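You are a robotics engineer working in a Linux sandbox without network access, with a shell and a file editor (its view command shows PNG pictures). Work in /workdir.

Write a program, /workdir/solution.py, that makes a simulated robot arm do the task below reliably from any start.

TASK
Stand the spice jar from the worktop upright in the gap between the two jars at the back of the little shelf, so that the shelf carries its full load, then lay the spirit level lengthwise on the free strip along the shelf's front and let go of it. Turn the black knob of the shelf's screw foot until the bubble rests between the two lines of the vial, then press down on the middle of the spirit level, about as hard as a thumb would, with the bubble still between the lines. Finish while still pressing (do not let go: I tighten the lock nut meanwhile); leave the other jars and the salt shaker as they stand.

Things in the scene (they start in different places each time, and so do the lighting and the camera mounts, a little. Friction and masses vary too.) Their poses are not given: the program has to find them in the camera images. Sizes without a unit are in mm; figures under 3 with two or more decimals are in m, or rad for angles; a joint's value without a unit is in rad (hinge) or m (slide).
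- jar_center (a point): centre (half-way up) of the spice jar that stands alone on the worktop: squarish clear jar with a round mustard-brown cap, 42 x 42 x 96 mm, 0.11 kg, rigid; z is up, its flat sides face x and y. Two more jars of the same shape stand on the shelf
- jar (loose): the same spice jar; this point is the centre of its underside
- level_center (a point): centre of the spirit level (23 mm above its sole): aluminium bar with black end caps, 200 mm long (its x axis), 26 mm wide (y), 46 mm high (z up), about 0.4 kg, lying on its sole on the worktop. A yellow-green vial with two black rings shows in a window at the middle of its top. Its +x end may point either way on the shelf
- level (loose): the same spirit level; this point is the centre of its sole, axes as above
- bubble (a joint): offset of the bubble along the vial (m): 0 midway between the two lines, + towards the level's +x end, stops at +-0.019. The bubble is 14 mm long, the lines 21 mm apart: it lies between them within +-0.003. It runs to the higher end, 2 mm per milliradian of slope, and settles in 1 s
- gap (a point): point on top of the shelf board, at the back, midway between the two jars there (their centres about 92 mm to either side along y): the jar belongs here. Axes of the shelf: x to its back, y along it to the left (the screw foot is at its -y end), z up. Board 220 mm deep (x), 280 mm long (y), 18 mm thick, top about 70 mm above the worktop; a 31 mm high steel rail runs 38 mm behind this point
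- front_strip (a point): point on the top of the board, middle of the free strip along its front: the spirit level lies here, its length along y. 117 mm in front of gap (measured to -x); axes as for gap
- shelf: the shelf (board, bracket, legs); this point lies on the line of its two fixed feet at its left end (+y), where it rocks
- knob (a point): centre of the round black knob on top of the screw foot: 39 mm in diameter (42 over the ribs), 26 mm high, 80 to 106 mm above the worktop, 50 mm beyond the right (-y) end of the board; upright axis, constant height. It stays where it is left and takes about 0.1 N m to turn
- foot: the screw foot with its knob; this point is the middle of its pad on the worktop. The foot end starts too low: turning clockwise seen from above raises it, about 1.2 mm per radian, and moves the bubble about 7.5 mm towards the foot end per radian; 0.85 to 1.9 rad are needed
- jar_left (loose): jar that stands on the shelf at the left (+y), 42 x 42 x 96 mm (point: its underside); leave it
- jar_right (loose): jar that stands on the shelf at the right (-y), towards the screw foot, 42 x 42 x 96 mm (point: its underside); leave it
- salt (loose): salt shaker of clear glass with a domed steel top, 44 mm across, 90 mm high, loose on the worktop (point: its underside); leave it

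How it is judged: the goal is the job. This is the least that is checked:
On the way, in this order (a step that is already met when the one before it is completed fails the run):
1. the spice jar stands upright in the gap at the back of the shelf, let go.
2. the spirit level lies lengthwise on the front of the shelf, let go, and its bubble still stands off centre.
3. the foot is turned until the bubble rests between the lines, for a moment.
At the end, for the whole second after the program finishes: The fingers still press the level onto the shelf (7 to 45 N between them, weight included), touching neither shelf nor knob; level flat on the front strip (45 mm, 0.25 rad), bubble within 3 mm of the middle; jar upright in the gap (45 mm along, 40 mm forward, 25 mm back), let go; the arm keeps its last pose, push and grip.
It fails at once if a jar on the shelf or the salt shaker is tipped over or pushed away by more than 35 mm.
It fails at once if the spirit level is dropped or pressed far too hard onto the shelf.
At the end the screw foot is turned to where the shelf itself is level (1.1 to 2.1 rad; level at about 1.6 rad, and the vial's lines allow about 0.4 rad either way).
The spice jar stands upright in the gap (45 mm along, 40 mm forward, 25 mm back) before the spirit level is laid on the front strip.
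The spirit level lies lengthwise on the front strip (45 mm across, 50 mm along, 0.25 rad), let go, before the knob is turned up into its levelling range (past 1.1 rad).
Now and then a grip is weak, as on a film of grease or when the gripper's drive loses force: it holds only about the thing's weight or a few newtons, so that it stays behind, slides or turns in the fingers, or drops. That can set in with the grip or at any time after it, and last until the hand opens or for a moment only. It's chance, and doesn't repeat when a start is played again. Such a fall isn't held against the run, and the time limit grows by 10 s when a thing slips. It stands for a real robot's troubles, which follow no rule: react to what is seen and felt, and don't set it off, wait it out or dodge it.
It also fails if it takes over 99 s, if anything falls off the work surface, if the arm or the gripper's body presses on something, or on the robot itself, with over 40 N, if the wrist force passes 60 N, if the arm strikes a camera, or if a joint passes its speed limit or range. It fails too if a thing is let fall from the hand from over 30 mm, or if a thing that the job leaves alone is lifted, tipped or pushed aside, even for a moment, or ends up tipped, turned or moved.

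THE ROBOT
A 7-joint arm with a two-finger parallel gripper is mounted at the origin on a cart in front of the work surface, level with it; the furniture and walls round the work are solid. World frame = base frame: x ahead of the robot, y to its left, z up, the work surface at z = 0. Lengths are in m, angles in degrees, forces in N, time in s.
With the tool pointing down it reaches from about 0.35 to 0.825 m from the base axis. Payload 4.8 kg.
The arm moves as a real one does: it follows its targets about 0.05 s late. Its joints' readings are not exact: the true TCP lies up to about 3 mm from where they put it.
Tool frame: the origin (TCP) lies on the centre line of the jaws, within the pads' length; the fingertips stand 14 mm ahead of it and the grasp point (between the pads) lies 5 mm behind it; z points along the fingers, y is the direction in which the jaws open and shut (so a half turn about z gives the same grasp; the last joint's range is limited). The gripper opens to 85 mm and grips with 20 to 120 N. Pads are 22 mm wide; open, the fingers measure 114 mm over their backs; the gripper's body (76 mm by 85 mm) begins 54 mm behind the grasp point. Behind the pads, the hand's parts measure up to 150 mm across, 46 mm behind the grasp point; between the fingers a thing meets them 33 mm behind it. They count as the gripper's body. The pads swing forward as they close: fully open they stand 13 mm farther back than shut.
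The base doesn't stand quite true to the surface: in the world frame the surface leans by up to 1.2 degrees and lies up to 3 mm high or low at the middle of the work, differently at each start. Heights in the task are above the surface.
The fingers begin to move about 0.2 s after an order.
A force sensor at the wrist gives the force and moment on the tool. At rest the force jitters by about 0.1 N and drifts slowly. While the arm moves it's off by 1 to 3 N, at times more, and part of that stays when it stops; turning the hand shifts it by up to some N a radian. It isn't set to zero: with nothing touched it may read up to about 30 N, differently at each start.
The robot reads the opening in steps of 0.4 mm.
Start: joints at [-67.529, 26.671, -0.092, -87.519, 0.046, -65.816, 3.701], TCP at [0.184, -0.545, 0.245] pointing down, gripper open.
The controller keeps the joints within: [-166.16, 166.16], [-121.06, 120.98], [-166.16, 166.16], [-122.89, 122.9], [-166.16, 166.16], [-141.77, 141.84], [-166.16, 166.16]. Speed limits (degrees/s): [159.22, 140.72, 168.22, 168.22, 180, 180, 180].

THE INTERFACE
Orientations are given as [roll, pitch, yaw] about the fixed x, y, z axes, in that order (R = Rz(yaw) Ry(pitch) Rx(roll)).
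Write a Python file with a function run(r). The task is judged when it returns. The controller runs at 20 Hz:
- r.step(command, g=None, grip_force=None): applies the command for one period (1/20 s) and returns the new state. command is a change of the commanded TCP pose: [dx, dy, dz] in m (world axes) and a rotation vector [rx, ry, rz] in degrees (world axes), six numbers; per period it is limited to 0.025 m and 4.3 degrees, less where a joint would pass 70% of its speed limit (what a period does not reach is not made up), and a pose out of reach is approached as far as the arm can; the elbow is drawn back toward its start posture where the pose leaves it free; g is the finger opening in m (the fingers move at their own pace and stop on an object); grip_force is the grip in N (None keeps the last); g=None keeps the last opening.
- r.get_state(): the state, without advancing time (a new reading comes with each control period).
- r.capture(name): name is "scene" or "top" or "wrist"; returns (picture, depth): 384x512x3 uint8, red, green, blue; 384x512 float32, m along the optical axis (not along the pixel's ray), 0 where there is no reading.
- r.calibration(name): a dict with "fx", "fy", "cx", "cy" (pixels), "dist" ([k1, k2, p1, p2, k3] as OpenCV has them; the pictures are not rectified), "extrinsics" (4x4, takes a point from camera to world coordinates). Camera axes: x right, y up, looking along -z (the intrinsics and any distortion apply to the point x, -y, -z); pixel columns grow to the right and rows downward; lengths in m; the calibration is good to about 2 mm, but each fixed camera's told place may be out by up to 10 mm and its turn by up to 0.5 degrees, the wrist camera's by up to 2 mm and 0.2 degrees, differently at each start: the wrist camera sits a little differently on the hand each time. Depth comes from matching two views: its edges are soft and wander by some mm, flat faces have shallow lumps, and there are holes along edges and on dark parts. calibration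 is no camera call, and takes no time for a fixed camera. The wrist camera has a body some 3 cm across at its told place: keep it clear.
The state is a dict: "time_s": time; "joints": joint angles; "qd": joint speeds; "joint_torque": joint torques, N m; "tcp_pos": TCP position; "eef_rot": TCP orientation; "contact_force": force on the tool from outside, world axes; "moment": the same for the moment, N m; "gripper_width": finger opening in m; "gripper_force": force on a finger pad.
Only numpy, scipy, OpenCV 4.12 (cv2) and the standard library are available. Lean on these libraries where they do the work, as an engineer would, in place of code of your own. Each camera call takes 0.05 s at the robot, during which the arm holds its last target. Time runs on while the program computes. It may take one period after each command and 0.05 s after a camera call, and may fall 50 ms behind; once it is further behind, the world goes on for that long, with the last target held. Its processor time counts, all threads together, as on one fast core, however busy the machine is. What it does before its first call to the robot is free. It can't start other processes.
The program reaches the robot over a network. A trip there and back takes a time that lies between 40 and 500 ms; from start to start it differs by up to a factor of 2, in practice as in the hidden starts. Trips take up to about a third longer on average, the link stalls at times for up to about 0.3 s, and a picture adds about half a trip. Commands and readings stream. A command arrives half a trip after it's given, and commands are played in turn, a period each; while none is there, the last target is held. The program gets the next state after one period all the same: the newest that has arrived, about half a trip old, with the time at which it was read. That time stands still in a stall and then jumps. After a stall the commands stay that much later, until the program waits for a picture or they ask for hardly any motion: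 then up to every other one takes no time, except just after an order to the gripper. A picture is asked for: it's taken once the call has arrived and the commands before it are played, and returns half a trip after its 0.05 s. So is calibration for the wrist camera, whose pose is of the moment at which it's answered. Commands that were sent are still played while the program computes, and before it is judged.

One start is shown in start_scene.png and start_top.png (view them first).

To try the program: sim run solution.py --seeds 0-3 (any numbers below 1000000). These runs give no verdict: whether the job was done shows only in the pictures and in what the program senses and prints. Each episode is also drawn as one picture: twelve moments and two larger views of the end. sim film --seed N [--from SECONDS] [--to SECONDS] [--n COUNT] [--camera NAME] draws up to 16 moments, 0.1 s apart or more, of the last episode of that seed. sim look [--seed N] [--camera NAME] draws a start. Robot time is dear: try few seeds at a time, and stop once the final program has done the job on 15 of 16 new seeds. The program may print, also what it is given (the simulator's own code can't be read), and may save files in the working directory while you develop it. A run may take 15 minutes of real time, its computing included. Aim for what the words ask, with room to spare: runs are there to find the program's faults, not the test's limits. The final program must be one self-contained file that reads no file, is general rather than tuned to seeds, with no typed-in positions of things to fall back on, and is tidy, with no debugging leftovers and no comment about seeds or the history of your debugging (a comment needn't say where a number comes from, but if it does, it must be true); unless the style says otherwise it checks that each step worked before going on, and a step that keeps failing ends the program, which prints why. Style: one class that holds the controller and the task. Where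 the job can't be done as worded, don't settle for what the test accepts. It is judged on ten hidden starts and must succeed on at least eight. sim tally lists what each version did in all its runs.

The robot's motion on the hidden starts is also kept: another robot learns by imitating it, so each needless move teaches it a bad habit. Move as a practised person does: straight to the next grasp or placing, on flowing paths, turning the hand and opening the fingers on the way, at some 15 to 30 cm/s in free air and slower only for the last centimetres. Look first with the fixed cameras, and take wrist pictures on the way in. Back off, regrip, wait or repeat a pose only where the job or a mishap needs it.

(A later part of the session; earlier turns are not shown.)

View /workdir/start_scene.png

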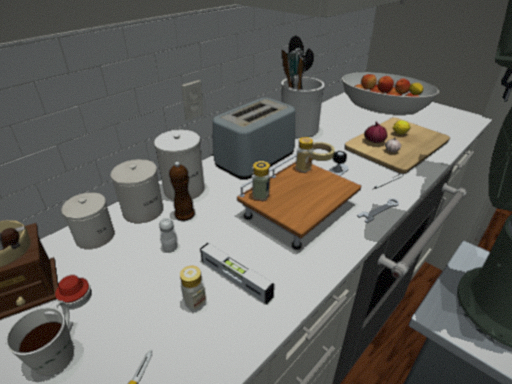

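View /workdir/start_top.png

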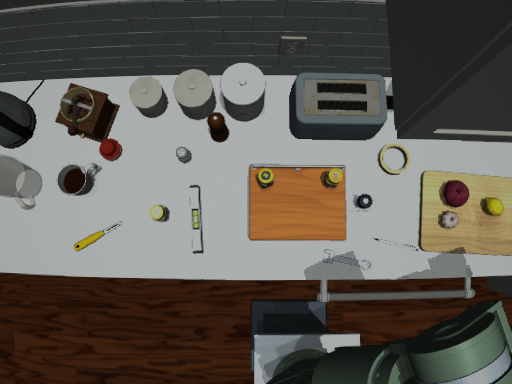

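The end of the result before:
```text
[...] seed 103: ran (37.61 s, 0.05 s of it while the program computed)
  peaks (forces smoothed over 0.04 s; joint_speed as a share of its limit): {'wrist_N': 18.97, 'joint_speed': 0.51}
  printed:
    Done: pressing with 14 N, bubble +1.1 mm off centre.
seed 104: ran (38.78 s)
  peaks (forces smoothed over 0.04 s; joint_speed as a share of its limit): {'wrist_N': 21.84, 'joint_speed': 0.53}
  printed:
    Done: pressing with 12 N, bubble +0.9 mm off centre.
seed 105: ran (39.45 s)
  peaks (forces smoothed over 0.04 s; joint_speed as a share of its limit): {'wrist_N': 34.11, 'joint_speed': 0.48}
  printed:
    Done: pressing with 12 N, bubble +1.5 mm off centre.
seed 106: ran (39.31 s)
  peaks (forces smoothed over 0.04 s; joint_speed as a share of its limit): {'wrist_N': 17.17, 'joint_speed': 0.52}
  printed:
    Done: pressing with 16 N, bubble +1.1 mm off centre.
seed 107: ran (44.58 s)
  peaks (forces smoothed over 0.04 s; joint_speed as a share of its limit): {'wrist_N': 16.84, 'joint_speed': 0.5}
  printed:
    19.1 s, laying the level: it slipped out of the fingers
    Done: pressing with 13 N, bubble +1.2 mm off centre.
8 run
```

```bash
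cd /workdir; ls -t pics | head -8; cp $(ls -t pics/film_*_107.png | head -1) pics/a.png; cp $(ls -t pics/film_*_101.png | head -1) pics/b.png
```

View /workdir/pics/a.png

View /workdir/pics/b.png

```text
film_48_107.png
film_48_106.png
film_48_105.png
film_48_104.png
film_48_103.png
film_48_102.png
film_48_101.png
film_48_100.png
```

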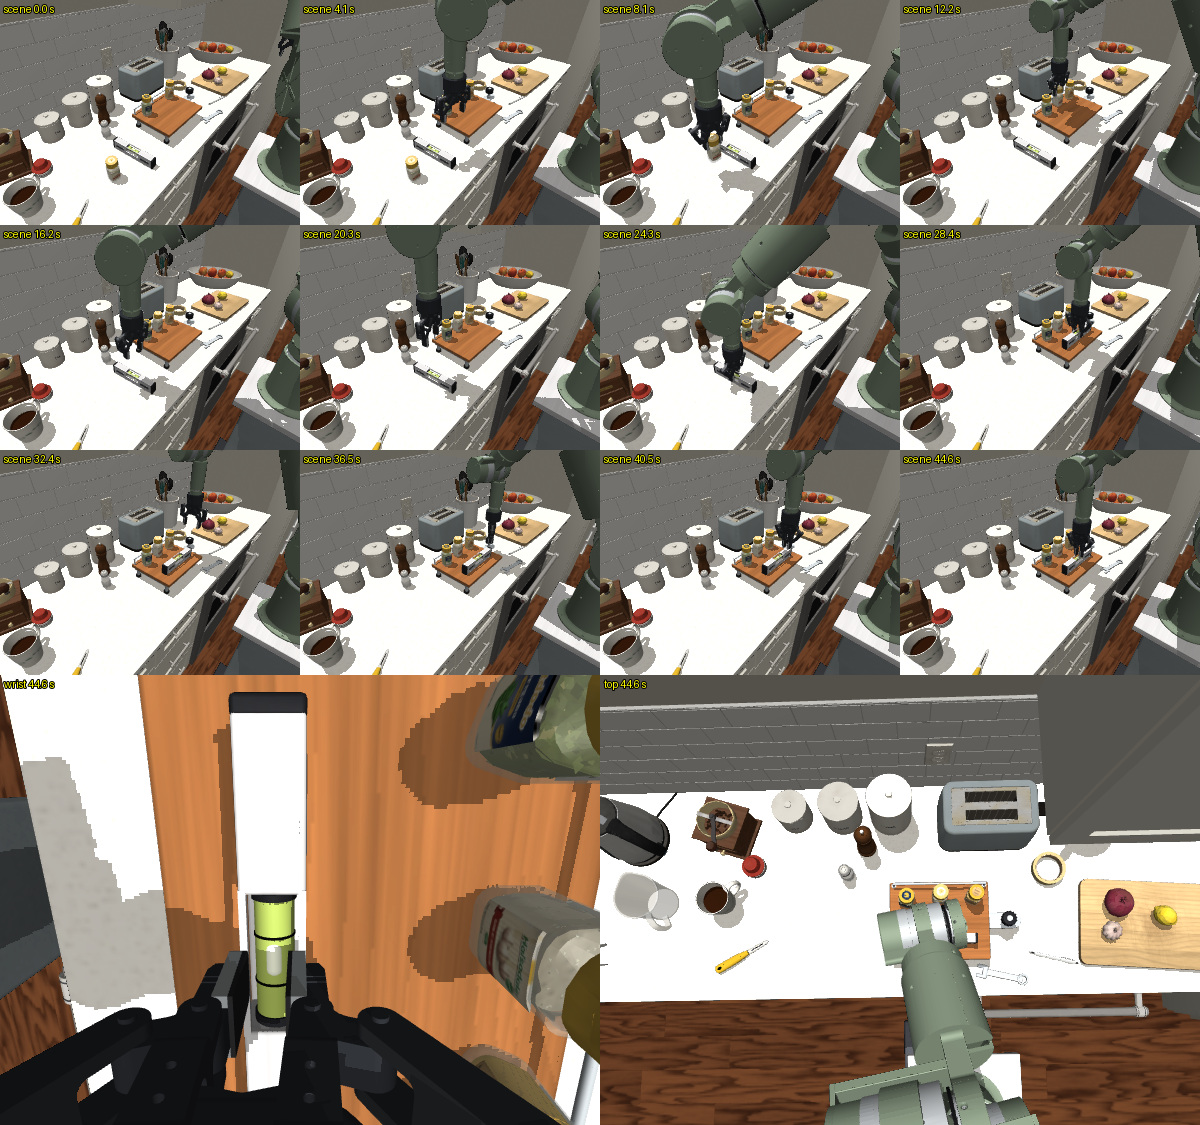

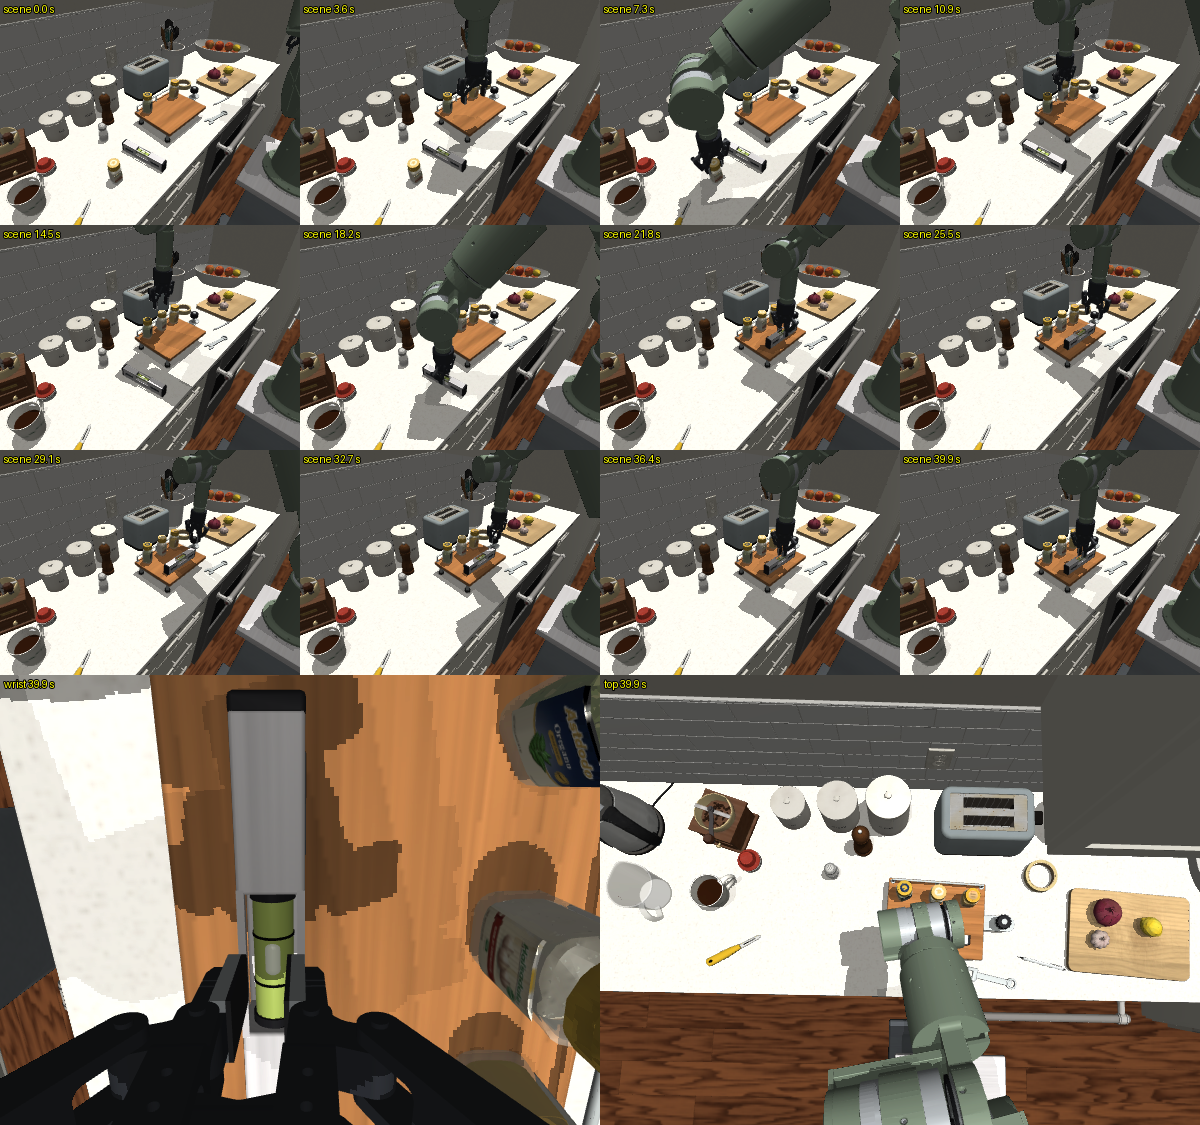

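```bash
cd /workdir && cat solution.py | head -450
```

```bash
cd /workdir && tail -n +451 solution.py; cat ed.py
```

```text
"""Shelve the spice jar, lay the spirit level on the shelf, level the shelf and press the level.

Points are in the worktop frame: the robot's frame, tilted and lifted so that the worktop is z = 0.
A pose is [x, y, z, yaw, pitch, roll] in m and degrees; with zero angles the tool points down, the
jaws open along y and the wrist camera is on the +x side. A step that goes wrong raises RuntimeError.
"""
from types import SimpleNamespace

import cv2
import numpy as np
from scipy import ndimage
from scipy.optimize import least_squares
from scipy.spatial.transform import Rotation

DT = 0.05
UP = np.array([0.0, 0.0, 1.0])
RISE = np.array([0.0, 0.0, 1.0, 0.0, 0.0, 0.0])

# The things (m)
JAR_HEIGHT, JAR_WIDTH = 0.096, 0.042
LEVEL_HEIGHT, LEVEL_WIDTH = 0.046, 0.026
BOARD_DEPTH, BOARD_LENGTH, BOARD_TOP = 0.220, 0.280, 0.070
GAP_TO_STRIP = 0.117
KNOB_TOP, KNOB_WIDTH, KNOB_BEYOND_BOARD = 0.106, 0.039, 0.050
VIAL_LENGTH, VIAL_RADIUS, VIAL_SUNK = 0.052, 0.007, 0.004
LINE_SPACING, BUBBLE_LENGTH, BUBBLE_PER_RAD = 0.021, 0.014, 0.0075

# The hand: openings, and how far the TCP goes below a thing's top (m); grips (N)
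FINGERTIP = 0.014
HAND_RANGE = 0.170  # the wrist camera sees no part of the hand farther off than this
WIDE, AJAR, ASTRIDE_VIAL = 0.070, 0.060, 0.016
JAR_DEPTH, LEVEL_DEPTH, KNOB_DEPTH = 0.028, 0.021, 0.009
GRIP, KNOB_PINCH = 20.0, 6.0

# Speeds (m/s, degrees/s) and forces (N)
FAST, BRISK, NEAR, CREEP = 0.28, 0.18, 0.06, 0.002
TURN_RATE, KNOB_RATE = 70.0, 45.0
TOUCH_FORCE, BUMP_FORCE, KNOB_FORCE = 2.5, 20.0, 45.0
PRESS_LEAST, PRESS_MOST, MOST_DRIFT = 9.0, 27.0, 12.0
KNOB_YIELD = 0.00022  # m/s per N of sideways force while turning

# The TCP carries a thing this far above where its top will be: if it drops, the fingertips close clear of it
CARRY_ABOVE = FINGERTIP + 0.008
SEARCH_HEIGHT = 0.240
BUBBLE_AIM, BUBBLE_LIMIT = 0.0018, 0.0025
TRIES = 4


class ShelfLeveller:
    """Arm control, vision and the steps of the job."""

    def __init__(self, robot):
        self.robot = robot
        self.state = robot.get_state()
        self.fresh = True
        self.lenses = {}
        self.frame = (Rotation.identity(), np.zeros(3))
        self.top_error = None
        attitude, point = self.tool()
        upright = attitude * Rotation.from_euler("x", 180, degrees=True)
        self.target = np.r_[point, upright.as_euler("ZYX", degrees=True)]
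        self.force_zero = np.array(self.state["contact_force"])
        self.held_width = self.last_held = None
        self.shelf = self.jar = self.jar_home = self.level = self.level_home = None
        self.vial_view = self.bubble = None

    # ------------------------------------------------------------------ geometry

    @staticmethod
    def pose(point, yaw, pitch=0.0):
        return np.r_[point, yaw, pitch, 0.0]

    @staticmethod
    def at_height(point, height):
        return np.r_[point[:2], height]

    @staticmethod
    def heading(yaw):
        return np.array([np.cos(np.radians(yaw)), np.sin(np.radians(yaw)), 0.0])

    @staticmethod
    def bearing(vector):
        return float(np.degrees(np.arctan2(vector[1], vector[0])))

    @staticmethod
    def nearest(angle, wanted, period):
        """The angle plus the multiple of the period that brings it nearest to the wanted one."""
        return wanted + (angle - wanted + period / 2) % period - period / 2

    # ----------------------------------------------------------------------- arm

    def tool(self):
        """Measured attitude and position of the tool."""
        turn, origin = self.frame
        attitude = turn.inv() * Rotation.from_euler("xyz", self.state["eef_rot"], degrees=True)
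        return attitude, turn.inv().apply(self.state["tcp_pos"] - origin)

    def set_frame(self, frame):
        turn = frame[0].inv() * self.frame[0]
        point = turn.apply(self.target[:3]) + frame[0].inv().apply(self.frame[1] - frame[1])
        upright = turn * Rotation.from_euler("ZYX", self.target[3:], degrees=True)
        self.target = np.r_[point, upright.as_euler("ZYX", degrees=True)]
        self.frame = frame

    def force(self):
        return self.frame[0].inv().apply(self.state["contact_force"] - self.force_zero)

    def zero_force(self):
        """Take the present reading as no force, unless it is too far off to be the sensor's drift."""
        if np.linalg.norm(self.force()) < MOST_DRIFT:
            self.force_zero = np.array(self.state["contact_force"])

    def step(self, pose=None, opening=None, grip=None):
        pose = self.target if pose is None else pose
        old, new = Rotation.from_euler("ZYX", [self.target[3:], pose[3:]], degrees=True)
        change = [pose[:3] - self.target[:3], (new * old.inv()).as_rotvec(degrees=True)]
        before = self.state["time_s"]
        self.state = self.robot.step(self.frame[0].apply(change).ravel(), opening, grip)
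        self.fresh = self.state["time_s"] > before
        self.target = np.array(pose)
        if self.held_width is not None and not self.dropped():
            self.last_held = self.tool()[1]

    def wait(self, seconds):
        for _ in range(round(seconds / DT)):
            self.step()

    def plan(self, legs, blend, turn_rate=TURN_RATE):
        """One pose per period along legs of (pose, speed), with the corners and ends smoothed."""
        poses, times = [self.target], [0.0]
        for pose, speed in legs:
            change = pose - poses[-1]
            times.append(times[-1] + max(np.linalg.norm(change[:3]) / speed,
                                         np.linalg.norm(change[3:]) / turn_rate, 1e-3))
            poses.append(pose)
        window = np.hanning(round(blend / DT) + 2)[1:-1]
        ticks = np.arange(2 - len(window), np.ceil(times[-1] / DT) + len(window)) * DT
        return np.column_stack([np.convolve(np.interp(ticks, times, axis), window / window.sum(), "valid")
                                for axis in np.transpose(poses)])

    def dropped(self):
        return self.held_width is not None and self.state["gripper_width"] < self.held_width - 0.008

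    def move(self, *legs, opening=None, limit=BUMP_FORCE, blend=0.55):
        """Follow the legs, setting the fingers on the way; stop at a bump or if the load is lost."""
        path = self.plan(legs, blend)
        for i, pose in enumerate(path):
            stride = pose - self.target
            self.step(pose, opening if i == len(path) // 3 else None)
            if self.dropped():
                for share in (0.8, 0.6, 0.4, 0.2):
                    self.step(self.target + share * stride)
                raise RuntimeError("it slipped out of the fingers")
            if i * DT > 0.5 and np.linalg.norm(self.force()) > limit:
                raise RuntimeError("the hand met too much resistance")

    def touch_down(self, pose, *legs, force=TOUCH_FORCE):
        """Come down onto the pose until contact is felt; return how far above the pose that was.

        The arm is stiff and the force is read late, so the last millimetres are a creep that
        halts while no new reading comes. Until contact the force's zero follows its drift.
        """
        brink = pose + 0.0035 * RISE
        for point in self.plan([*legs, (brink, NEAR), (pose - 0.010 * RISE, CREEP)], blend=0.7):
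            self.step(point)
            while point[2] < brink[2] and not self.fresh:
                self.step()
            if self.dropped():
                raise RuntimeError("it slipped out of the fingers")
            above, push = self.tool()[1][2] - pose[2], self.force()[2]
            if push > (force if above < 0.005 else 2 * TOUCH_FORCE):
                return above
            if push < TOUCH_FORCE / 2:
                self.force_zero += 0.15 * (self.state["contact_force"] - self.force_zero)
        raise RuntimeError("no contact where the surface should be")

    def grasp(self, width):
        self.step(opening=0.0, grip=GRIP)
        start, widths = self.state["gripper_width"], []
        for _ in range(40):
            self.step()
            if self.fresh and self.state["gripper_width"] < start - 0.002:
                widths.append(self.state["gripper_width"])
            if len(widths) >= 3 and np.ptp(widths[-3:]) < 0.0005:
                break
        found = self.state["gripper_width"]
        if not -0.006 < found - width < 0.011:
            raise RuntimeError(f"the fingers closed to {found * 1000:.0f} mm, not {width * 1000:.0f} mm")
        self.held_width = width

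    def pinch_knob(self):
        """Hold the knob lightly, so that the pads give way where the arm strays from its fixed axis."""
        opening = KNOB_WIDTH - 0.0006
        self.step(opening=opening, grip=GRIP)
        for _ in range(30):
            if self.state["gripper_width"] < KNOB_WIDTH + 0.0005:
                break
            self.step()
        self.wait(0.1)
        for _ in range(2):
            if self.state["gripper_force"] < KNOB_PINCH:
                opening -= 0.0003
                self.step(opening=opening)
                self.wait(0.4)
        if abs(self.state["gripper_width"] - KNOB_WIDTH) > 0.003 or self.state["gripper_force"] < 0.5:
            raise RuntimeError("the fingers do not hold the knob")

    def twist(self, angle):
        """Turn the pinched knob clockwise, yielding sideways so that the hand follows its axis."""
        goal = self.pose(self.target[:3], self.target[3] - angle)
        shift = np.zeros(6)
        for pose in self.plan([(goal, NEAR)], blend=1.1, turn_rate=KNOB_RATE):
            shift[:2] += KNOB_YIELD * DT * self.fresh * self.force()[:2]
            self.step(pose + shift)
            if np.linalg.norm(self.force()) > KNOB_FORCE:
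                raise RuntimeError("the knob resists too much")

    def release(self, opening=AJAR):
        self.held_width = None
        clear = min(opening - 0.002, self.state["gripper_width"] + 0.006)
        self.step(opening=opening)
        for _ in range(40):
            if self.state["gripper_width"] >= clear:
                return
            self.step()
        raise RuntimeError("the fingers do not open")

    # ------------------------------------------------------------------- cameras

    def lens(self, name):
        """A camera's pixel rays and its mount (on the hand, for the wrist camera)."""
        if name not in self.lenses:
            cal = self.robot.calibration(name)
            matrix = np.array([[cal["fx"], 0, cal["cx"]], [0, cal["fy"], cal["cy"]], [0, 0, 1]])
            dist = np.array(cal["dist"], float)
            pixels = np.dstack(np.meshgrid(np.arange(512), np.arange(384))).astype(np.float32)
            ideal = cv2.undistortPoints(pixels.reshape(-1, 1, 2), matrix, dist).reshape(pixels.shape)
            rays = np.dstack([ideal[..., 0], -ideal[..., 1], -np.ones_like(ideal[..., 0])])
            mount = np.array(cal["extrinsics"])
            turn, place = Rotation.from_matrix(mount[:3, :3]), mount[:3, 3]
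            if name == "wrist":
                attitude, point = self.tool()
                turn, place = attitude.inv() * turn, attitude.inv().apply(place - point)
            self.lenses[name] = SimpleNamespace(matrix=matrix, dist=dist, rays=rays, turn=turn, place=place)
        return self.lenses[name]

    @staticmethod
    def make_view(lens, rgb, depth, turn, eye):
        rays = cv2.transform(lens.rays, turn.as_matrix())
        points = rays * np.where(depth > 0, depth, np.nan)[..., None] + eye.astype(np.float32)
        hue, sat, val = cv2.split(cv2.cvtColor(rgb, cv2.COLOR_RGB2HSV))
        return SimpleNamespace(lens=lens, rgb=rgb, depth=depth, turn=turn, eye=eye, rays=rays,
                               points=points, height=points[..., 2], hue=hue, sat=sat, val=val)

    def in_frame(self, view, frame):
        turn, origin = frame
        return self.make_view(view.lens, view.rgb, view.depth, turn.inv() * view.turn,
                              turn.inv().apply(view.eye - origin))

    @staticmethod
    def worktop_frame(view):
        points = view.points[::3, ::3].reshape(-1, 3).astype(float)
        reach = np.hypot(points[:, 0], points[:, 1])
        points = points[(np.abs(points[:, 2]) < 0.04) & (reach > 0.35) & (reach < 0.85)]
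        if len(points) < 500:
            raise RuntimeError("the worktop is not in view")
        middle = points.mean(axis=0) * [1, 1, 0]
        design = np.c_[points[:, :2] - middle[:2], np.ones(len(points))]
        keep = np.ones(len(points), bool)
        for limit in (0.015, 0.008, 0.005, 0.004, 0.004):
            plane = np.linalg.lstsq(design[keep], points[keep, 2], rcond=None)[0]
            keep = np.abs(design @ plane - points[:, 2]) < limit
        turn = Rotation.from_rotvec([plane[1], -plane[0], 0])
        return turn, middle + plane[2] * UP - turn.apply(middle)

    def look_top(self):
        lens = self.lens("top")
        view = self.make_view(lens, *self.robot.capture("top"), lens.turn, lens.place)
        turn, origin = self.worktop_frame(view)
        return self.in_frame(view, (turn, origin if self.top_error is None else origin + self.top_error))

    def look_wrist(self, in_contact=False):
        """A wrist picture with the arm at rest; out of contact, also the moment to zero the force."""
        lens = self.lens("wrist")
        if not in_contact:
            self.step()
        rgb, depth = self.robot.capture("wrist")
        self.state = self.robot.get_state()
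        if not in_contact:
            self.zero_force()
        attitude, point = self.tool()
        return self.make_view(lens, rgb, depth, attitude * lens.turn, point + attitude.apply(lens.place))

    # -------------------------------------------------------------------- vision

    @staticmethod
    def blobs(mask, least, bridge=3):
        """The connected parts of a mask with at least so many pixels, largest first."""
        mask = cv2.morphologyEx(mask.astype(np.uint8), cv2.MORPH_CLOSE, np.ones((bridge, bridge), np.uint8))
        _, labels, stats, _ = cv2.connectedComponentsWithStats(mask, connectivity=4)
        areas = stats[:, cv2.CC_STAT_AREA]
        return [labels == i for i in 1 + np.argsort(-areas[1:]) if areas[i] >= least]

    @staticmethod
    def cast(view, mask, height):
        """Where the rays of the masked pixels meet a horizontal plane."""
        rays = view.rays[mask]
        return view.eye + rays * ((height - view.eye[2]) / rays[:, 2:])

    @staticmethod
    def within(view, point, radius):
        return np.hypot(view.points[..., 0] - point[0], view.points[..., 1] - point[1]) < radius

    @staticmethod
    def rectangle(points):
        """Centre, length, width and bearing of the smallest rectangle round the points."""
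        centre, size, angle = cv2.minAreaRect(points[:, :2].astype(np.float32) * 1000)
        return np.array(centre) / 1000, max(size) / 1000, min(size) / 1000, angle + 90 * (size[1] > size[0])

    @staticmethod
    def mustard(view):
        return (view.hue >= 17) & (view.hue <= 31) & (view.sat > 55)

    def find_shelf(self, view):
        wood = (view.hue > 5) & (view.hue < 19) & (view.sat > 110) & ~(np.abs(view.height - BOARD_TOP) > 0.035)
        for blob in self.blobs(wood, 1000):
            centre, length, depth, yaw = self.rectangle(self.cast(view, blob, BOARD_TOP))
            if abs(length - BOARD_LENGTH) < 0.025 and abs(depth - BOARD_DEPTH) < 0.025:
                break
        else:
            raise RuntimeError("the shelf is not in view")
        yaw = self.nearest(yaw - 90, 0, 180)
        caps = self.find_caps(view, BOARD_TOP, centre, BOARD_LENGTH / 2)
        if len(caps) != 2:
            raise RuntimeError(f"{len(caps)} jars seen on the shelf instead of two")
        gap = self.at_height(np.mean(caps, axis=0), BOARD_TOP)
        knob = centre - (BOARD_LENGTH / 2 + KNOB_BEYOND_BOARD) * self.heading(yaw + 90)[:2]
        return SimpleNamespace(yaw=yaw, gap=gap, strip=gap - GAP_TO_STRIP * self.heading(yaw),
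                               knob=self.at_height(knob, KNOB_TOP), jars=np.array(caps))

    def find_caps(self, view, floor, around, radius):
        """Top centres of the jars that stand on a floor of the given height."""
        top = floor + JAR_HEIGHT
        caps, mustard = [], self.mustard(view)
        for blob in self.blobs((view.height > top - 0.020) & self.within(view, around, radius + 0.04), 30):
            height = np.nanpercentile(view.height[blob], 70)
            if abs(height - top) > 0.013 or mustard[blob].mean() < 0.18:
                continue
            lid = blob & ~(view.height < height - 0.005)
            points = self.cast(view, lid, height)
            centre, length, _, _ = self.rectangle(points)
            if length < 1.4 * JAR_WIDTH and np.linalg.norm(centre - around[:2]) < radius:
                caps.append(self.at_height(points.mean(axis=0), np.nanmedian(view.height[lid])))
        return caps

    def find_lone_jar(self, view):
        for cap in self.find_caps(view, 0.0, np.zeros(3), 0.825):
            ring = self.within(view, cap, 0.06) & ~self.within(view, cap, 0.04)
            if np.median(view.height[ring]) < 0.009:
                return cap
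        raise RuntimeError("no spice jar stands on the worktop")

    def jar_yaw(self, view, cap):
        """Bearing of a flat side, from the four-lobed outline of the half that faces the camera."""
        side = self.within(view, cap, 0.029) & (np.abs(cap[2] - 0.055 - view.height) < 0.025)
        offsets = view.points[side][:, :2] - cap[:2]
        offsets = offsets[offsets @ (view.eye - cap)[:2] > 0]
        if len(offsets) < 30:
            return self.target[3]
        angle = np.arctan2(offsets[:, 1], offsets[:, 0])
        design = np.column_stack([np.ones_like(angle)] + [f(k * angle) for k in (1, 4) for f in (np.cos, np.sin)])
        fit = np.linalg.lstsq(design, np.hypot(*offsets.T), rcond=None)[0]
        return self.bearing(fit[3:]) / 4 + 45

    def find_fallen_jar(self, view):
        """Grasp point, bearing and slope (towards the cap) of a jar that lies or leans, or None."""
        raised = (view.height > 0.012) & (view.height < BOARD_TOP + JAR_HEIGHT)
        raised &= ~((view.hue < 17) & (view.sat > 110))
        for jar in self.shelf.jars:
            raised &= ~self.within(view, jar, 0.035)
        for blob in self.blobs(self.mustard(view) & raised & (view.height > 0.028), 150)[:3]:
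            lid = view.points[blob & raised].astype(float)
            cap = np.median(lid, axis=0)
            near = view.points[raised & self.within(view, cap, 0.1)][::4].astype(float)

            def axis(fit):
                yaw, slope, aside, sunk = fit
                ahead = Rotation.from_euler("ZY", [yaw, -slope], degrees=True).as_matrix()
                return cap + ahead @ [0, aside / 1000, -sunk / 1000], ahead[:, 0]

            def misfit(fit, points):
                origin, ahead = axis(fit)
                return np.linalg.norm(np.cross(points - origin, ahead), axis=1) - JAR_WIDTH / 2 - 0.001

            def body(fit):
                origin, ahead = axis(fit)
                along = (near - origin) @ ahead
                return near[(along > -0.085) & (along < -0.01) & (np.abs(misfit(fit, near)) < 0.005)]

            fit = max(((yaw, slope, 0, 15) for yaw in range(0, 360, 10) for slope in range(0, 61, 12)),
                      key=lambda guess: len(body(guess)))
            for _ in range(3):
                if len(body(fit)) > 100:
                    fit = least_squares(misfit, fit, args=(body(fit),), loss="soft_l1", f_scale=0.002).x
            origin, ahead = axis(fit)
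            along = (body(fit) - origin) @ ahead
            if len(along) > 100 and np.ptp(along) > 0.055 and -10 < fit[1] < 70:
                top = np.percentile((lid - origin) @ ahead, 95)
                return origin + (top - JAR_DEPTH) * ahead, fit[0], max(fit[1], 0.0)
        return None

    def find_vial(self, view):
        """Middle of the vial's visible side and its bearing."""
        green = (view.hue >= 30) & (view.hue <= 48) & (view.sat > 80) & (view.val > 20) & (view.height < 0.15)
        for jar in self.shelf.jars:
            green &= ~self.within(view, jar, 0.035)
        for blob in self.blobs(green, 30, bridge=7):
            height = np.nanmedian(view.height[blob])
            centre, length, width, yaw = self.rectangle(self.cast(view, blob, height))
            if 0.6 < length / VIAL_LENGTH < 1.3 and 0.7 * VIAL_RADIUS < width < 3.3 * VIAL_RADIUS:
                return SimpleNamespace(top=self.at_height(centre, height), yaw=yaw)
        raise RuntimeError("the spirit level is not in view")

    def find_level(self, view):
        """Middle of the level's top face, with its bearing and slope, from a wrist picture."""
        vial = self.find_vial(view)
        yaw = self.nearest(vial.yaw, self.target[3], 180)
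        top = vial.top
        points = view.points[self.within(view, top, 0.095)].astype(float)
        for _ in range(2):
            axes = np.c_[self.heading(yaw), self.heading(yaw + 90), UP]
            along, across, up = ((points - top) @ axes).T
            beside = (np.abs(along) > 0.034) & (np.abs(up) < 0.01 + np.abs(along))
            ridge = beside & (np.abs(across) < 0.006)
            if ridge.sum() < 100:
                raise RuntimeError("the top of the spirit level is not in view")
            slope, lift = self.fit_face(along[ridge], up[ridge])
            face = beside & (np.abs(across) < 0.022) & (np.abs(up - lift - slope * along) < 0.003)
            skew, side = np.polyfit(along[face], across[face], 1)
            top = top + axes @ [0, side, lift]
            yaw += np.degrees(skew)
        return SimpleNamespace(top=top, yaw=yaw, pitch=-np.degrees(np.arctan(slope)))

    @staticmethod
    def fit_face(along, up):
        """Slope and offset of the line on which most points of a section lie."""
        def support(slope):
            counts = np.bincount(((up - slope * along + 0.3) / 0.0015).astype(int))
            return counts.max(), slope, (counts.argmax() + 0.5) * 0.0015 - 0.3
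```

```text
        _, slope, offset = max(map(support, np.linspace(-1, 1, 81)))
        for _ in range(2):
            near = np.abs(up - offset - slope * along) < 0.0015
            slope, offset = np.polyfit(along[near], up[near], 1)
        return slope, offset

    def find_load(self, view):
        """Tool pitch that stands the held thing straight, and the height of its top above the TCP.

        The jaws centre the thing, so where it is seen also corrects the camera's sideways place.
        """
        x, y, z = self.in_frame(view, self.tool()).points[view.depth > 0].T
        inside = (np.abs(x) < 0.1) & (z > -0.045) & (z < 0.025)
        section = inside & (np.abs(y) < 0.007)
        if section.sum() < 800:
            raise RuntimeError("it is not seen between the fingers")
        slope, offset = self.fit_face(x[section], -z[section])
        face = inside & (x > 0.012) & (np.abs(y) < 0.021) & (np.abs(z + offset + slope * x) < 0.0015)
        if face.sum() > 300:
            view.lens.place[1] -= np.clip(np.percentile(y[face], [2, 98]).mean(), -0.003, 0.003)
        return np.degrees(np.arctan(slope)), offset / np.hypot(1, slope)

    def crowding(self, view, grasp):
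        """How many pixels show something where the open hand would be at the grasp pose.

        The hand itself and the smeared depth along edges are left out.
        """
        steps = cv2.morphologyEx(view.depth, cv2.MORPH_GRADIENT, np.ones((3, 3), np.uint8))
        solid = (view.depth > HAND_RANGE) & (steps < 0.008)
        local = Rotation.from_euler("ZYX", grasp[3:], degrees=True).inv().apply(view.points[solid] - grasp[:3])
        along, across, up = np.abs(local[:, 0]), np.abs(local[:, 1]), local[:, 2]
        fingers = (up > -FINGERTIP) & (along < 0.014) & (across > 0.031) & (across < 0.052)
        body = (up > 0.042) & (along < 0.04) & (across < 0.072)
        return np.count_nonzero(fingers | body)

    def floor_height(self, view, point):
        board = self.within(view, point, 0.07) & (np.abs(view.height - point[2]) < 0.01)
        if board.sum() < 500:
            raise RuntimeError("the place to put it down is not in view")
        return float(np.median(view.height[board]))

    def find_knob(self, view):
        """Centre of the knob's top: of its pale hub if that shows clearly, else of its outline."""
        for blob in self.blobs((np.abs(view.height - KNOB_TOP) < 0.012)
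                               & self.within(view, self.shelf.knob, 0.045), 200):
            height = np.nanpercentile(view.height[blob], 60)
            face = ndimage.binary_fill_holes(blob) & ~(view.height < height - 0.003)
            points = self.cast(view, face, height)
            centre, size, _, _ = self.rectangle(points)
            if abs(size - KNOB_WIDTH) > 0.012:
                continue
            inner = np.zeros_like(face)
            inner[face] = np.linalg.norm(points[:, :2] - centre, axis=1) < 0.014
            for hub in self.blobs(inner & (view.val > np.median(view.val[face & ~inner]) + 22), 60)[:1]:
                middle, length, width, _ = self.rectangle(self.cast(view, hub, height))
                if length - width < 0.002 and width > 0.012:
                    centre = middle
            return self.at_height(centre, height)
        raise RuntimeError("the knob is not where it should be")

    def read_bubble(self, view):
        """Offset of the bubble from midway between the lines, positive away from the screw foot."""
        cell = 0.00025
        ahead, left = self.heading(self.level.yaw), self.heading(self.level.yaw + 90)
        along = np.arange(-120, 121) * cell

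        def strip(near, far):
            """Colours along the vial, averaged over a band of its round side (to the left of its ridge)."""
            across = np.linspace(near, far, 7)[:, None, None]
            sunk = VIAL_SUNK + VIAL_RADIUS - np.sqrt(VIAL_RADIUS ** 2 - across ** 2)
            grid = self.level.top + along[:, None] * ahead + across * left - sunk * UP
            local = view.turn.inv().apply(grid.reshape(-1, 3) - view.eye) * [1, -1, -1]
            pixels = cv2.projectPoints(local, np.zeros(3), np.zeros(3), view.lens.matrix, view.lens.dist)[0]
            return cv2.remap(view.rgb.astype(np.float32), pixels.reshape(7, -1, 2).astype(np.float32),
                             None, cv2.INTER_LINEAR).mean(axis=0)

        # The lines are read on the ridge, or on the flank if the bubble hides one of them there.
        ridge, flank = strip(-0.001, 0.0015), strip(0.0033, 0.005)
        half = round(LINE_SPACING / 2 / cell)
        for band in (ridge, flank):
            light = np.log(band[:, 1] + 5)
            dark = np.clip(np.minimum(np.roll(light, 5), np.roll(light, -5)) - light, 0, None)
            lines = ndimage.gaussian_filter1d(np.sqrt(np.roll(dark, half) * np.roll(dark, -half)), 1.5)
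            lines[np.abs(along) > 0.006] = 0
            if lines.max() > 0.3:
                break
        offsets = along - along[lines.argmax()]

        # The bubble is where the ridge has lost its colour; unlike brightness, that survives shadows.
        inside = np.abs(offsets) < VIAL_LENGTH / 2 - 0.001
        colour = 1 - ridge[:, 2] / (ridge[:, 1] + 1)
        pale = inside & (colour < 0.5 * np.percentile(colour[inside], 65) + 0.04)
        pale = ndimage.binary_closing(ndimage.binary_opening(pale, np.ones(3)), np.ones(9))
        for span, in ndimage.find_objects(ndimage.label(pale)[0]):
            if lines.max() > 0.1 and abs(np.ptp(offsets[span]) - BUBBLE_LENGTH) < 0.003:
                return offsets[span].mean()
        raise RuntimeError("the bubble cannot be read")

    # ----------------------------------------------------- handling jar and level

    def pick(self, view, grasps, width):
        """Come down on the first of the grasp poses that has room for the hand, and close the fingers."""
        grasp = next((pose for pose in grasps if self.crowding(view, pose) < 100), None)
        if grasp is None:
            raise RuntimeError("there is no room for the hand beside it")
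        hover = grasp + 0.06 * RISE
        if np.hypot(*(grasp[:2] - self.shelf.gap[:2])) < BOARD_LENGTH / 2:
            hover[2] = max(hover[2], BOARD_TOP + JAR_HEIGHT + CARRY_ABOVE)
        self.move((hover, BRISK), (grasp + 0.012 * RISE, 0.12), (grasp, 0.05), opening=max(AJAR, width + 0.028))
        self.grasp(width)

    def inwards(self, point, distance):
        """A shift from the point towards the base.

        Coming down from there, the elbow keeps opening to the end; if it had to reverse against
        its friction, the hand would stick and then jerk.
        """
        return -distance * self.heading(self.bearing(point))

    def put_down(self, place, yaw, height, lead_in=(0.0, 0.0, 0.0)):
        """Set the held thing down straight and let go, allowing for how it sits in the fingers."""
        for _ in range(TRIES):
            view = self.look_wrist()
            pitch, depth = self.find_load(view)
            floor = self.floor_height(view, place)
            seated = self.pose(self.at_height(place, floor + height - depth), yaw, pitch)
            early = self.touch_down(seated, (seated + 0.03 * RISE + np.r_[lead_in, 0, 0, 0], 0.15))
            if early < 0.005:
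                self.release()
                return floor
            self.move((self.target + 0.03 * RISE, NEAR))
        raise RuntimeError("it does not come down flat")

    def back_off(self):
        """After a mishap: rise clear, with open fingers unless they still hold the thing."""
        height = self.target[2] + 0.03
        if self.held_width is None or self.dropped():
            self.release(WIDE)
            height = max(self.target[2], SEARCH_HEIGHT)
        self.move((self.pose(self.at_height(self.target, height), self.target[3]), BRISK), limit=np.inf)
        self.force_zero = np.array(self.state["contact_force"])

    def search_spots(self, home, goal):
        """Spots at which to look for a lost thing: where it was last held, then along its way."""
        spots = [home, (home + self.shelf.strip) / 2, goal]
        return spots if self.last_held is None else [self.last_held] + spots

    def look_over(self, spot):
        self.move((self.pose(self.at_height(spot - [0.03, 0.02, 0], SEARCH_HEIGHT), 0), FAST))
        return self.look_wrist()

    # ------------------------------------------------------------------- the jar

    def survey(self, _again):
        self.lens("wrist")
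        view = self.look_top()
        self.shelf = self.find_shelf(view)
        self.jar = self.find_lone_jar(view)
        self.level = self.find_vial(view)

    def sight_jar(self):
        """Sweep over to the jar; its wrist picture also corrects what the top camera told."""
        before_shelf = self.at_height(self.shelf.strip - [0.02, 0.1, 0], self.target[2])
        lookout = self.pose(self.jar + [-0.03, -0.085, 0.095], 0)
        self.move((self.pose(before_shelf, -25), FAST), (lookout, FAST), blend=0.8)
        view = self.look_wrist()
        frame = self.worktop_frame(view)
        view = self.in_frame(view, frame)
        self.set_frame(frame)
        caps = self.find_caps(view, 0.0, self.jar, 0.05)
        if not caps:
            raise RuntimeError("the jar is not where the top camera saw it")
        self.top_error = (self.jar - caps[0]) * [1, 1, 0]
        for point in (self.shelf.gap, self.shelf.strip, self.shelf.knob, self.shelf.jars, self.level.top):
            point -= self.top_error
        self.jar = self.jar_home = caps[0]
        return view

    def find_jar_again(self):
        """A wrist picture of the jar after a mishap, once it stands upright."""
        for spot in self.search_spots(self.jar_home, self.shelf.gap):
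            view, cap = self.look_for_jar(spot)
            fallen = self.find_fallen_jar(view) if cap is None else None
            if fallen:
                self.stand_jar_up(view, *fallen)
                view, cap = self.look_for_jar(self.jar_home)
            if cap is not None:
                self.jar = cap
                return view
        raise RuntimeError("the jar cannot be found")

    def look_for_jar(self, spot):
        """A picture from above the spot, and the cap of our jar if it stands near there."""
        view = self.look_over(spot)
        caps = self.find_caps(view, 0.0, spot, 0.13) + self.find_caps(view, BOARD_TOP, spot, 0.13)
        return view, next((cap for cap in caps if np.linalg.norm(self.shelf.jars - cap, axis=1).min() > 0.03), None)

    def stand_jar_up(self, view, point, cap_bearing, slope):
        """Bring a fallen jar to its old place and swing it upright, the hand leaning across the arm.

        The hand leans 45 degrees or so at most, so a jar that lies flatter is regripped aslant.
        """
        yaw = self.nearest(cap_bearing, self.bearing(point), 180)
        flip = cap_bearing - yaw
        side = np.cos(np.radians(flip))
        across = self.bearing(self.jar_home) + self.nearest(80 - flip, 0, 360)

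        def home(height, lean):
            return self.pose(self.at_height(self.jar_home, height), across, side * lean)

        self.pick(view, [self.pose(point + 0.003 * UP, yaw)], JAR_WIDTH)
        legs = [(self.target + 0.11 * RISE, BRISK), (home(point[2] + 0.11, 0), FAST)]
        if slope < 40:
            self.lower_and_release(home(JAR_WIDTH / 2 + 0.003, slope), legs)
            slope = 45
            self.move((home(JAR_WIDTH / 2 + 0.004, slope), NEAR))
            self.grasp(JAR_WIDTH)
            legs = [(self.target + 0.04 * RISE, BRISK)]
        self.lower_and_release(home(JAR_HEIGHT - JAR_DEPTH + 0.002, slope - 90), legs)
        self.move((self.target + 0.07 * RISE, BRISK), (home(SEARCH_HEIGHT, 0), BRISK))

    def lower_and_release(self, pose, legs):
        self.move(*legs, (pose + 0.03 * RISE, BRISK))
        self.wait(0.3)
        self.zero_force()
        self.touch_down(pose)
        self.release(WIDE)

    def shelve_jar(self, _again):
        shelf = self.shelf
        if self.held_width is None:
            view = self.sight_jar() if self.jar_home is None else self.find_jar_again()
            if np.linalg.norm(self.jar - JAR_HEIGHT * UP - shelf.gap) < 0.018:
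                self.go_to_level(self.target)
                return
            yaw = self.nearest(self.jar_yaw(view, self.jar), shelf.yaw, 90)
            yaws = (yaw, self.nearest(yaw + 90, self.bearing(self.jar), 180))
            self.pick(view, [self.pose(self.jar - JAR_DEPTH * UP, angle) for angle in yaws], JAR_WIDTH)
        self.carry_jar()
        self.put_down(shelf.gap, shelf.yaw, JAR_HEIGHT)
        self.go_to_level(self.target + 0.075 * RISE)
        if not self.find_caps(self.look_top(), BOARD_TOP, shelf.gap, 0.025):
            raise RuntimeError("the jar does not stand in the gap")

    def carry_jar(self):
        """Lift the jar and bring it round the left jar to just before the gap."""
        shelf, start, yaw = self.shelf, self.target[:3], self.target[3]
        carry = max(start[2], BOARD_TOP + JAR_HEIGHT + CARRY_ABOVE)
        legs = [(self.pose(self.at_height(start, min(start[2] + 0.06, carry)), yaw), BRISK)]
        corner = shelf.strip + 0.06 * self.heading(shelf.yaw + 90)
        if start[1] > corner[1]:
            legs += [(self.pose(self.at_height(start + 0.25 * (corner - start), carry), yaw), FAST),
                     (self.pose(self.at_height(corner, carry), shelf.yaw), FAST)]
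        before_gap = self.at_height(shelf.gap - 0.04 * self.heading(shelf.yaw), carry)
        self.move(*legs, (self.pose(before_gap, shelf.yaw), 0.22))

    # ----------------------------------------------------------------- the level

    def go_to_level(self, clear):
        """By way of a pose clear of the jars, to where the wrist camera sees the whole level."""
        yaw = self.nearest(self.level.yaw, self.bearing(self.level.top), 180)
        lookout = self.pose(self.level.top + 0.125 * UP - 0.02 * self.heading(yaw), yaw)
        halfway = (clear + lookout) / 2
        halfway[2] = max(clear[2], lookout[2])
        self.move((clear, BRISK), (halfway, FAST), (lookout, FAST))

    def find_level_again(self):
        """A wrist picture of the level after a mishap, taken from right above it."""
        for spot in self.search_spots(self.level_home, self.shelf.strip):
            view = self.look_over(spot)
            try:
                self.level = self.find_vial(view)
            except RuntimeError:
                continue
            if np.hypot(*(self.level.top - spot)[:2]) < 0.02 and self.level.top[2] < LEVEL_HEIGHT:
                return view
            self.go_to_level(self.target)
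            return self.look_wrist()
        raise RuntimeError("the spirit level cannot be found")

    def pick_level(self, view):
        self.level = level = self.find_level(view)
        if abs(level.pitch) < 5 and any(abs(level.top[2] - floor - LEVEL_WIDTH) < 0.006 for floor in (0, BOARD_TOP)):
            raise RuntimeError("the spirit level lies on its side")
        normal = Rotation.from_euler("ZY", [level.yaw, level.pitch], degrees=True).apply(UP)
        self.pick(view, [self.pose(level.top - LEVEL_DEPTH * normal, level.yaw, level.pitch)], LEVEL_WIDTH)

    def lay_level(self, again):
        shelf = self.shelf
        if not again:
            self.level_home, self.last_held = self.level.top, None
        if self.held_width is None:
            self.pick_level(self.find_level_again() if again else self.look_wrist())
        start, yaw = self.target[:3], self.target[3]
        carry = max(start[2], BOARD_TOP + LEVEL_HEIGHT + CARRY_ABOVE)
        lengthwise = shelf.yaw + 90
        lead_in = self.inwards(shelf.strip, 0.018)

        def stage(way, turn):
            point = start + way * (shelf.strip + lead_in - start)
            return self.pose(self.at_height(point, carry), yaw + turn * (lengthwise - yaw))

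        self.move((self.pose(self.at_height(start, min(start[2] + 0.04, carry)), yaw), 0.15),
                  (stage(0.0, 0.2), BRISK), (stage(0.7, 0.85), FAST), (stage(1.0, 1.0), BRISK))
        floor = self.put_down(shelf.strip, lengthwise, LEVEL_HEIGHT, lead_in)
        self.level = SimpleNamespace(top=self.at_height(shelf.strip, floor + LEVEL_HEIGHT), yaw=lengthwise)
        self.look_at_vial(self.target + 0.04 * RISE)
        astray = self.level.top - shelf.strip
        if (np.hypot(*astray[:2]) > 0.025 or abs(astray[2] - LEVEL_HEIGHT) > 0.008
                or abs(self.level.yaw - lengthwise) > 8):
            raise RuntimeError("the spirit level does not lie on the front strip")

    # -------------------------------------------------------- levelling, pressing

    def look_at_vial(self, *clear):
        yaw = self.shelf.yaw + 90
        top = self.level.top
        lookout = self.pose(top + 0.055 * UP - 0.035 * self.heading(yaw) + self.inwards(top, 0.018), yaw)
        self.move(*[(pose, BRISK) for pose in clear], (lookout, FAST), opening=AJAR)
        self.vial_view = self.look_wrist()
        self.level = self.find_level(self.vial_view)

    def turn_knob(self, angle):
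        """Turn the knob clockwise by so many degrees, then go back to the vial."""
        yaw = self.shelf.yaw + 90 + min(angle, 0)
        self.move((self.pose(self.shelf.knob + 0.075 * UP, yaw), FAST), opening=WIDE)
        knob = self.find_knob(self.look_wrist())
        self.shelf.knob = knob
        grasp = self.pose(knob - KNOB_DEPTH * UP, yaw)
        # A clockwise turn opens the elbow, the other one closes it.
        before = self.pose(grasp[:3] + 0.015 * UP + self.inwards(knob, 0.007 * np.sign(angle)), yaw)
        self.move((before + 0.02 * RISE, 0.15), (before, 0.08), (grasp, 0.035))
        try:
            self.pinch_knob()
            self.twist(angle)
        finally:
            self.release()
        self.look_at_vial(self.target + 0.03 * RISE, self.pose(knob + 0.07 * UP, yaw - 0.8 * angle))

    def press(self):
        """Press with a fingertip on either side of the vial; return a picture taken under the push.

        The push is watched between pictures, without commands: each command lets the elbow drift,
        and that changes the force.
        """
        self.step(opening=ASTRIDE_VIAL)
        self.touch_down(self.pose(self.level.top + FINGERTIP * UP, self.level.yaw), force=PRESS_LEAST / 2)
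        steady = 0
        for _ in range(3 * TRIES):
            view = self.look_wrist(in_contact=True)
            push = self.force()[2]
            steady = steady + 1 if PRESS_LEAST <= push <= PRESS_MOST else 0
            if steady == 3:
                return view
            for _ in range(100):
                if push < PRESS_LEAST and self.force()[2] < PRESS_LEAST:
                    self.step(self.target - 0.7 * CREEP * DT * self.fresh * RISE)
                elif push > PRESS_MOST and self.force()[2] > PRESS_MOST:
                    self.step(self.target + 2 * CREEP * DT * self.fresh * RISE)
                else:
                    break
        raise RuntimeError("the push does not settle")

    def level_and_press(self, again):
        if again:
            self.look_at_vial()
        for turns in range(TRIES + 1):
            self.bubble = self.read_bubble(self.vial_view)
            if abs(self.bubble) <= BUBBLE_AIM:
                break
            if turns == TRIES:
                raise RuntimeError("the bubble does not come between the lines")
            self.turn_knob(np.clip(np.degrees(self.bubble / BUBBLE_PER_RAD), -60, 120))
        self.bubble = self.read_bubble(self.press())
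        if abs(self.bubble) > BUBBLE_LIMIT:
            raise RuntimeError("the bubble left the lines under the push")

    # ------------------------------------------------------------------- the job

    def run(self):
        for name, work in (("finding the things", self.survey), ("shelving the jar", self.shelve_jar),
                           ("laying the level", self.lay_level), ("levelling the shelf", self.level_and_press)):
            for attempt in range(TRIES):
                try:
                    if attempt and self.jar_home is not None:
                        self.back_off()
                    work(attempt > 0)
                    break
                except RuntimeError as reason:
                    print(f"{self.state['time_s']:.1f} s, {name}: {reason}")
            else:
                print(f"Stopped: {name} failed {TRIES} times.")
                return
        print(f"Done: pressing with {self.force()[2]:.0f} N, bubble {self.bubble * 1000:+.1f} mm off centre.")


def run(r):
    ShelfLeveller(r).run()
s=open('solution.py').read()
def rep(a,b):
    global s
    assert s.count(a)==1,a
    s=s.replace(a,b)
def repf(name,nxt,b):
    global s
    i=s.index('    def '+name+'(');j=s.index(nxt,i+10);s=s[:i]+b+s[j:]
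def save():open('solution.py','w').write(s)
```

```bash
cd /workdir && python3 - <<'E'
exec(open('ed.py').read())
rep("KNOB_YIELD = 0.00022  # m/s per N of sideways force while turning\n","KNOB_YIELD = 0.00022  # m/s per N of sideways force while turning\nKNOB_LAG = 1.08  # the hand turns this much farther than the lightly pinched knob\n")
rep("np.clip(np.degrees(self.bubble / BUBBLE_PER_RAD), -60, 120)","np.clip(KNOB_LAG * np.degrees(self.bubble / BUBBLE_PER_RAD), -60, 120)")
save()
E
awk 'length>120' solution.py; python3 -c "import ast;ast.parse(open('solution.py').read())"; sim run solution.py --seeds 108-115
```

```text
seed 108: ran (39.31 s)
  peaks (forces smoothed over 0.04 s; joint_speed as a share of its limit): {'wrist_N': 22.31, 'joint_speed': 0.49}
  printed:
    Done: pressing with 22 N, bubble -0.0 mm off centre.
seed 109: ran (37.42 s)
  peaks (forces smoothed over 0.04 s; joint_speed as a share of its limit): {'wrist_N': 25.78, 'joint_speed': 0.5}
  printed:
    Done: pressing with 16 N, bubble +0.2 mm off centre.
seed 110: ran (40.43 s)
  peaks (forces smoothed over 0.04 s; joint_speed as a share of its limit): {'wrist_N': 20.41, 'joint_speed': 0.51}
  printed:
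    Done: pressing with 12 N, bubble +0.6 mm off centre.
seed 111: ran (36.02 s)
  peaks (forces smoothed over 0.04 s; joint_speed as a share of its limit): {'wrist_N': 15.82, 'joint_speed': 0.51}
  printed:
    Done: pressing with 11 N, bubble +0.5 mm off centre.
seed 112: ran (41.2 s)
  peaks (forces smoothed over 0.04 s; joint_speed as a share of its limit): {'wrist_N': 27.04, 'joint_speed': 0.48}
  printed:
    Done: pressing with 26 N, bubble -0.1 mm off centre.
seed 113: ran (39.57 s)
  peaks (forces smoothed over 0.04 s; joint_speed as a share of its limit): {'wrist_N': 28.14, 'joint_speed': 0.51}
  printed:
    Done: pressing with 18 N, bubble +0.9 mm off centre.
seed 114: ran (38.08 s)
  peaks (forces smoothed over 0.04 s; joint_speed as a share of its limit): {'wrist_N': 18.57, 'joint_speed': 0.5}
  printed:
    Done: pressing with 15 N, bubble +0.4 mm off centre.
seed 115: ran (39.45 s)
  peaks (forces smoothed over 0.04 s; joint_speed as a share of its limit): {'wrist_N': 55.52, 'joint_speed': 0.51}
  printed:
    Done: pressing with 24 N, bubble -0.4 mm off centre.
seed 108 drawn, picture: /workdir/pics/film_56_108.png
seed 109 drawn, picture: /workdir/pics/film_56_109.png
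seed 110 drawn, picture: /workdir/pics/film_56_110.png
seed 111 drawn, picture: /workdir/pics/film_56_111.png
seed 112 drawn, picture: /workdir/pics/film_56_112.png
seed 113 drawn, picture: /workdir/pics/film_56_113.png
seed 114 drawn, picture: /workdir/pics/film_56_114.png
seed 115 drawn, picture: /workdir/pics/film_56_115.png
8 run
```

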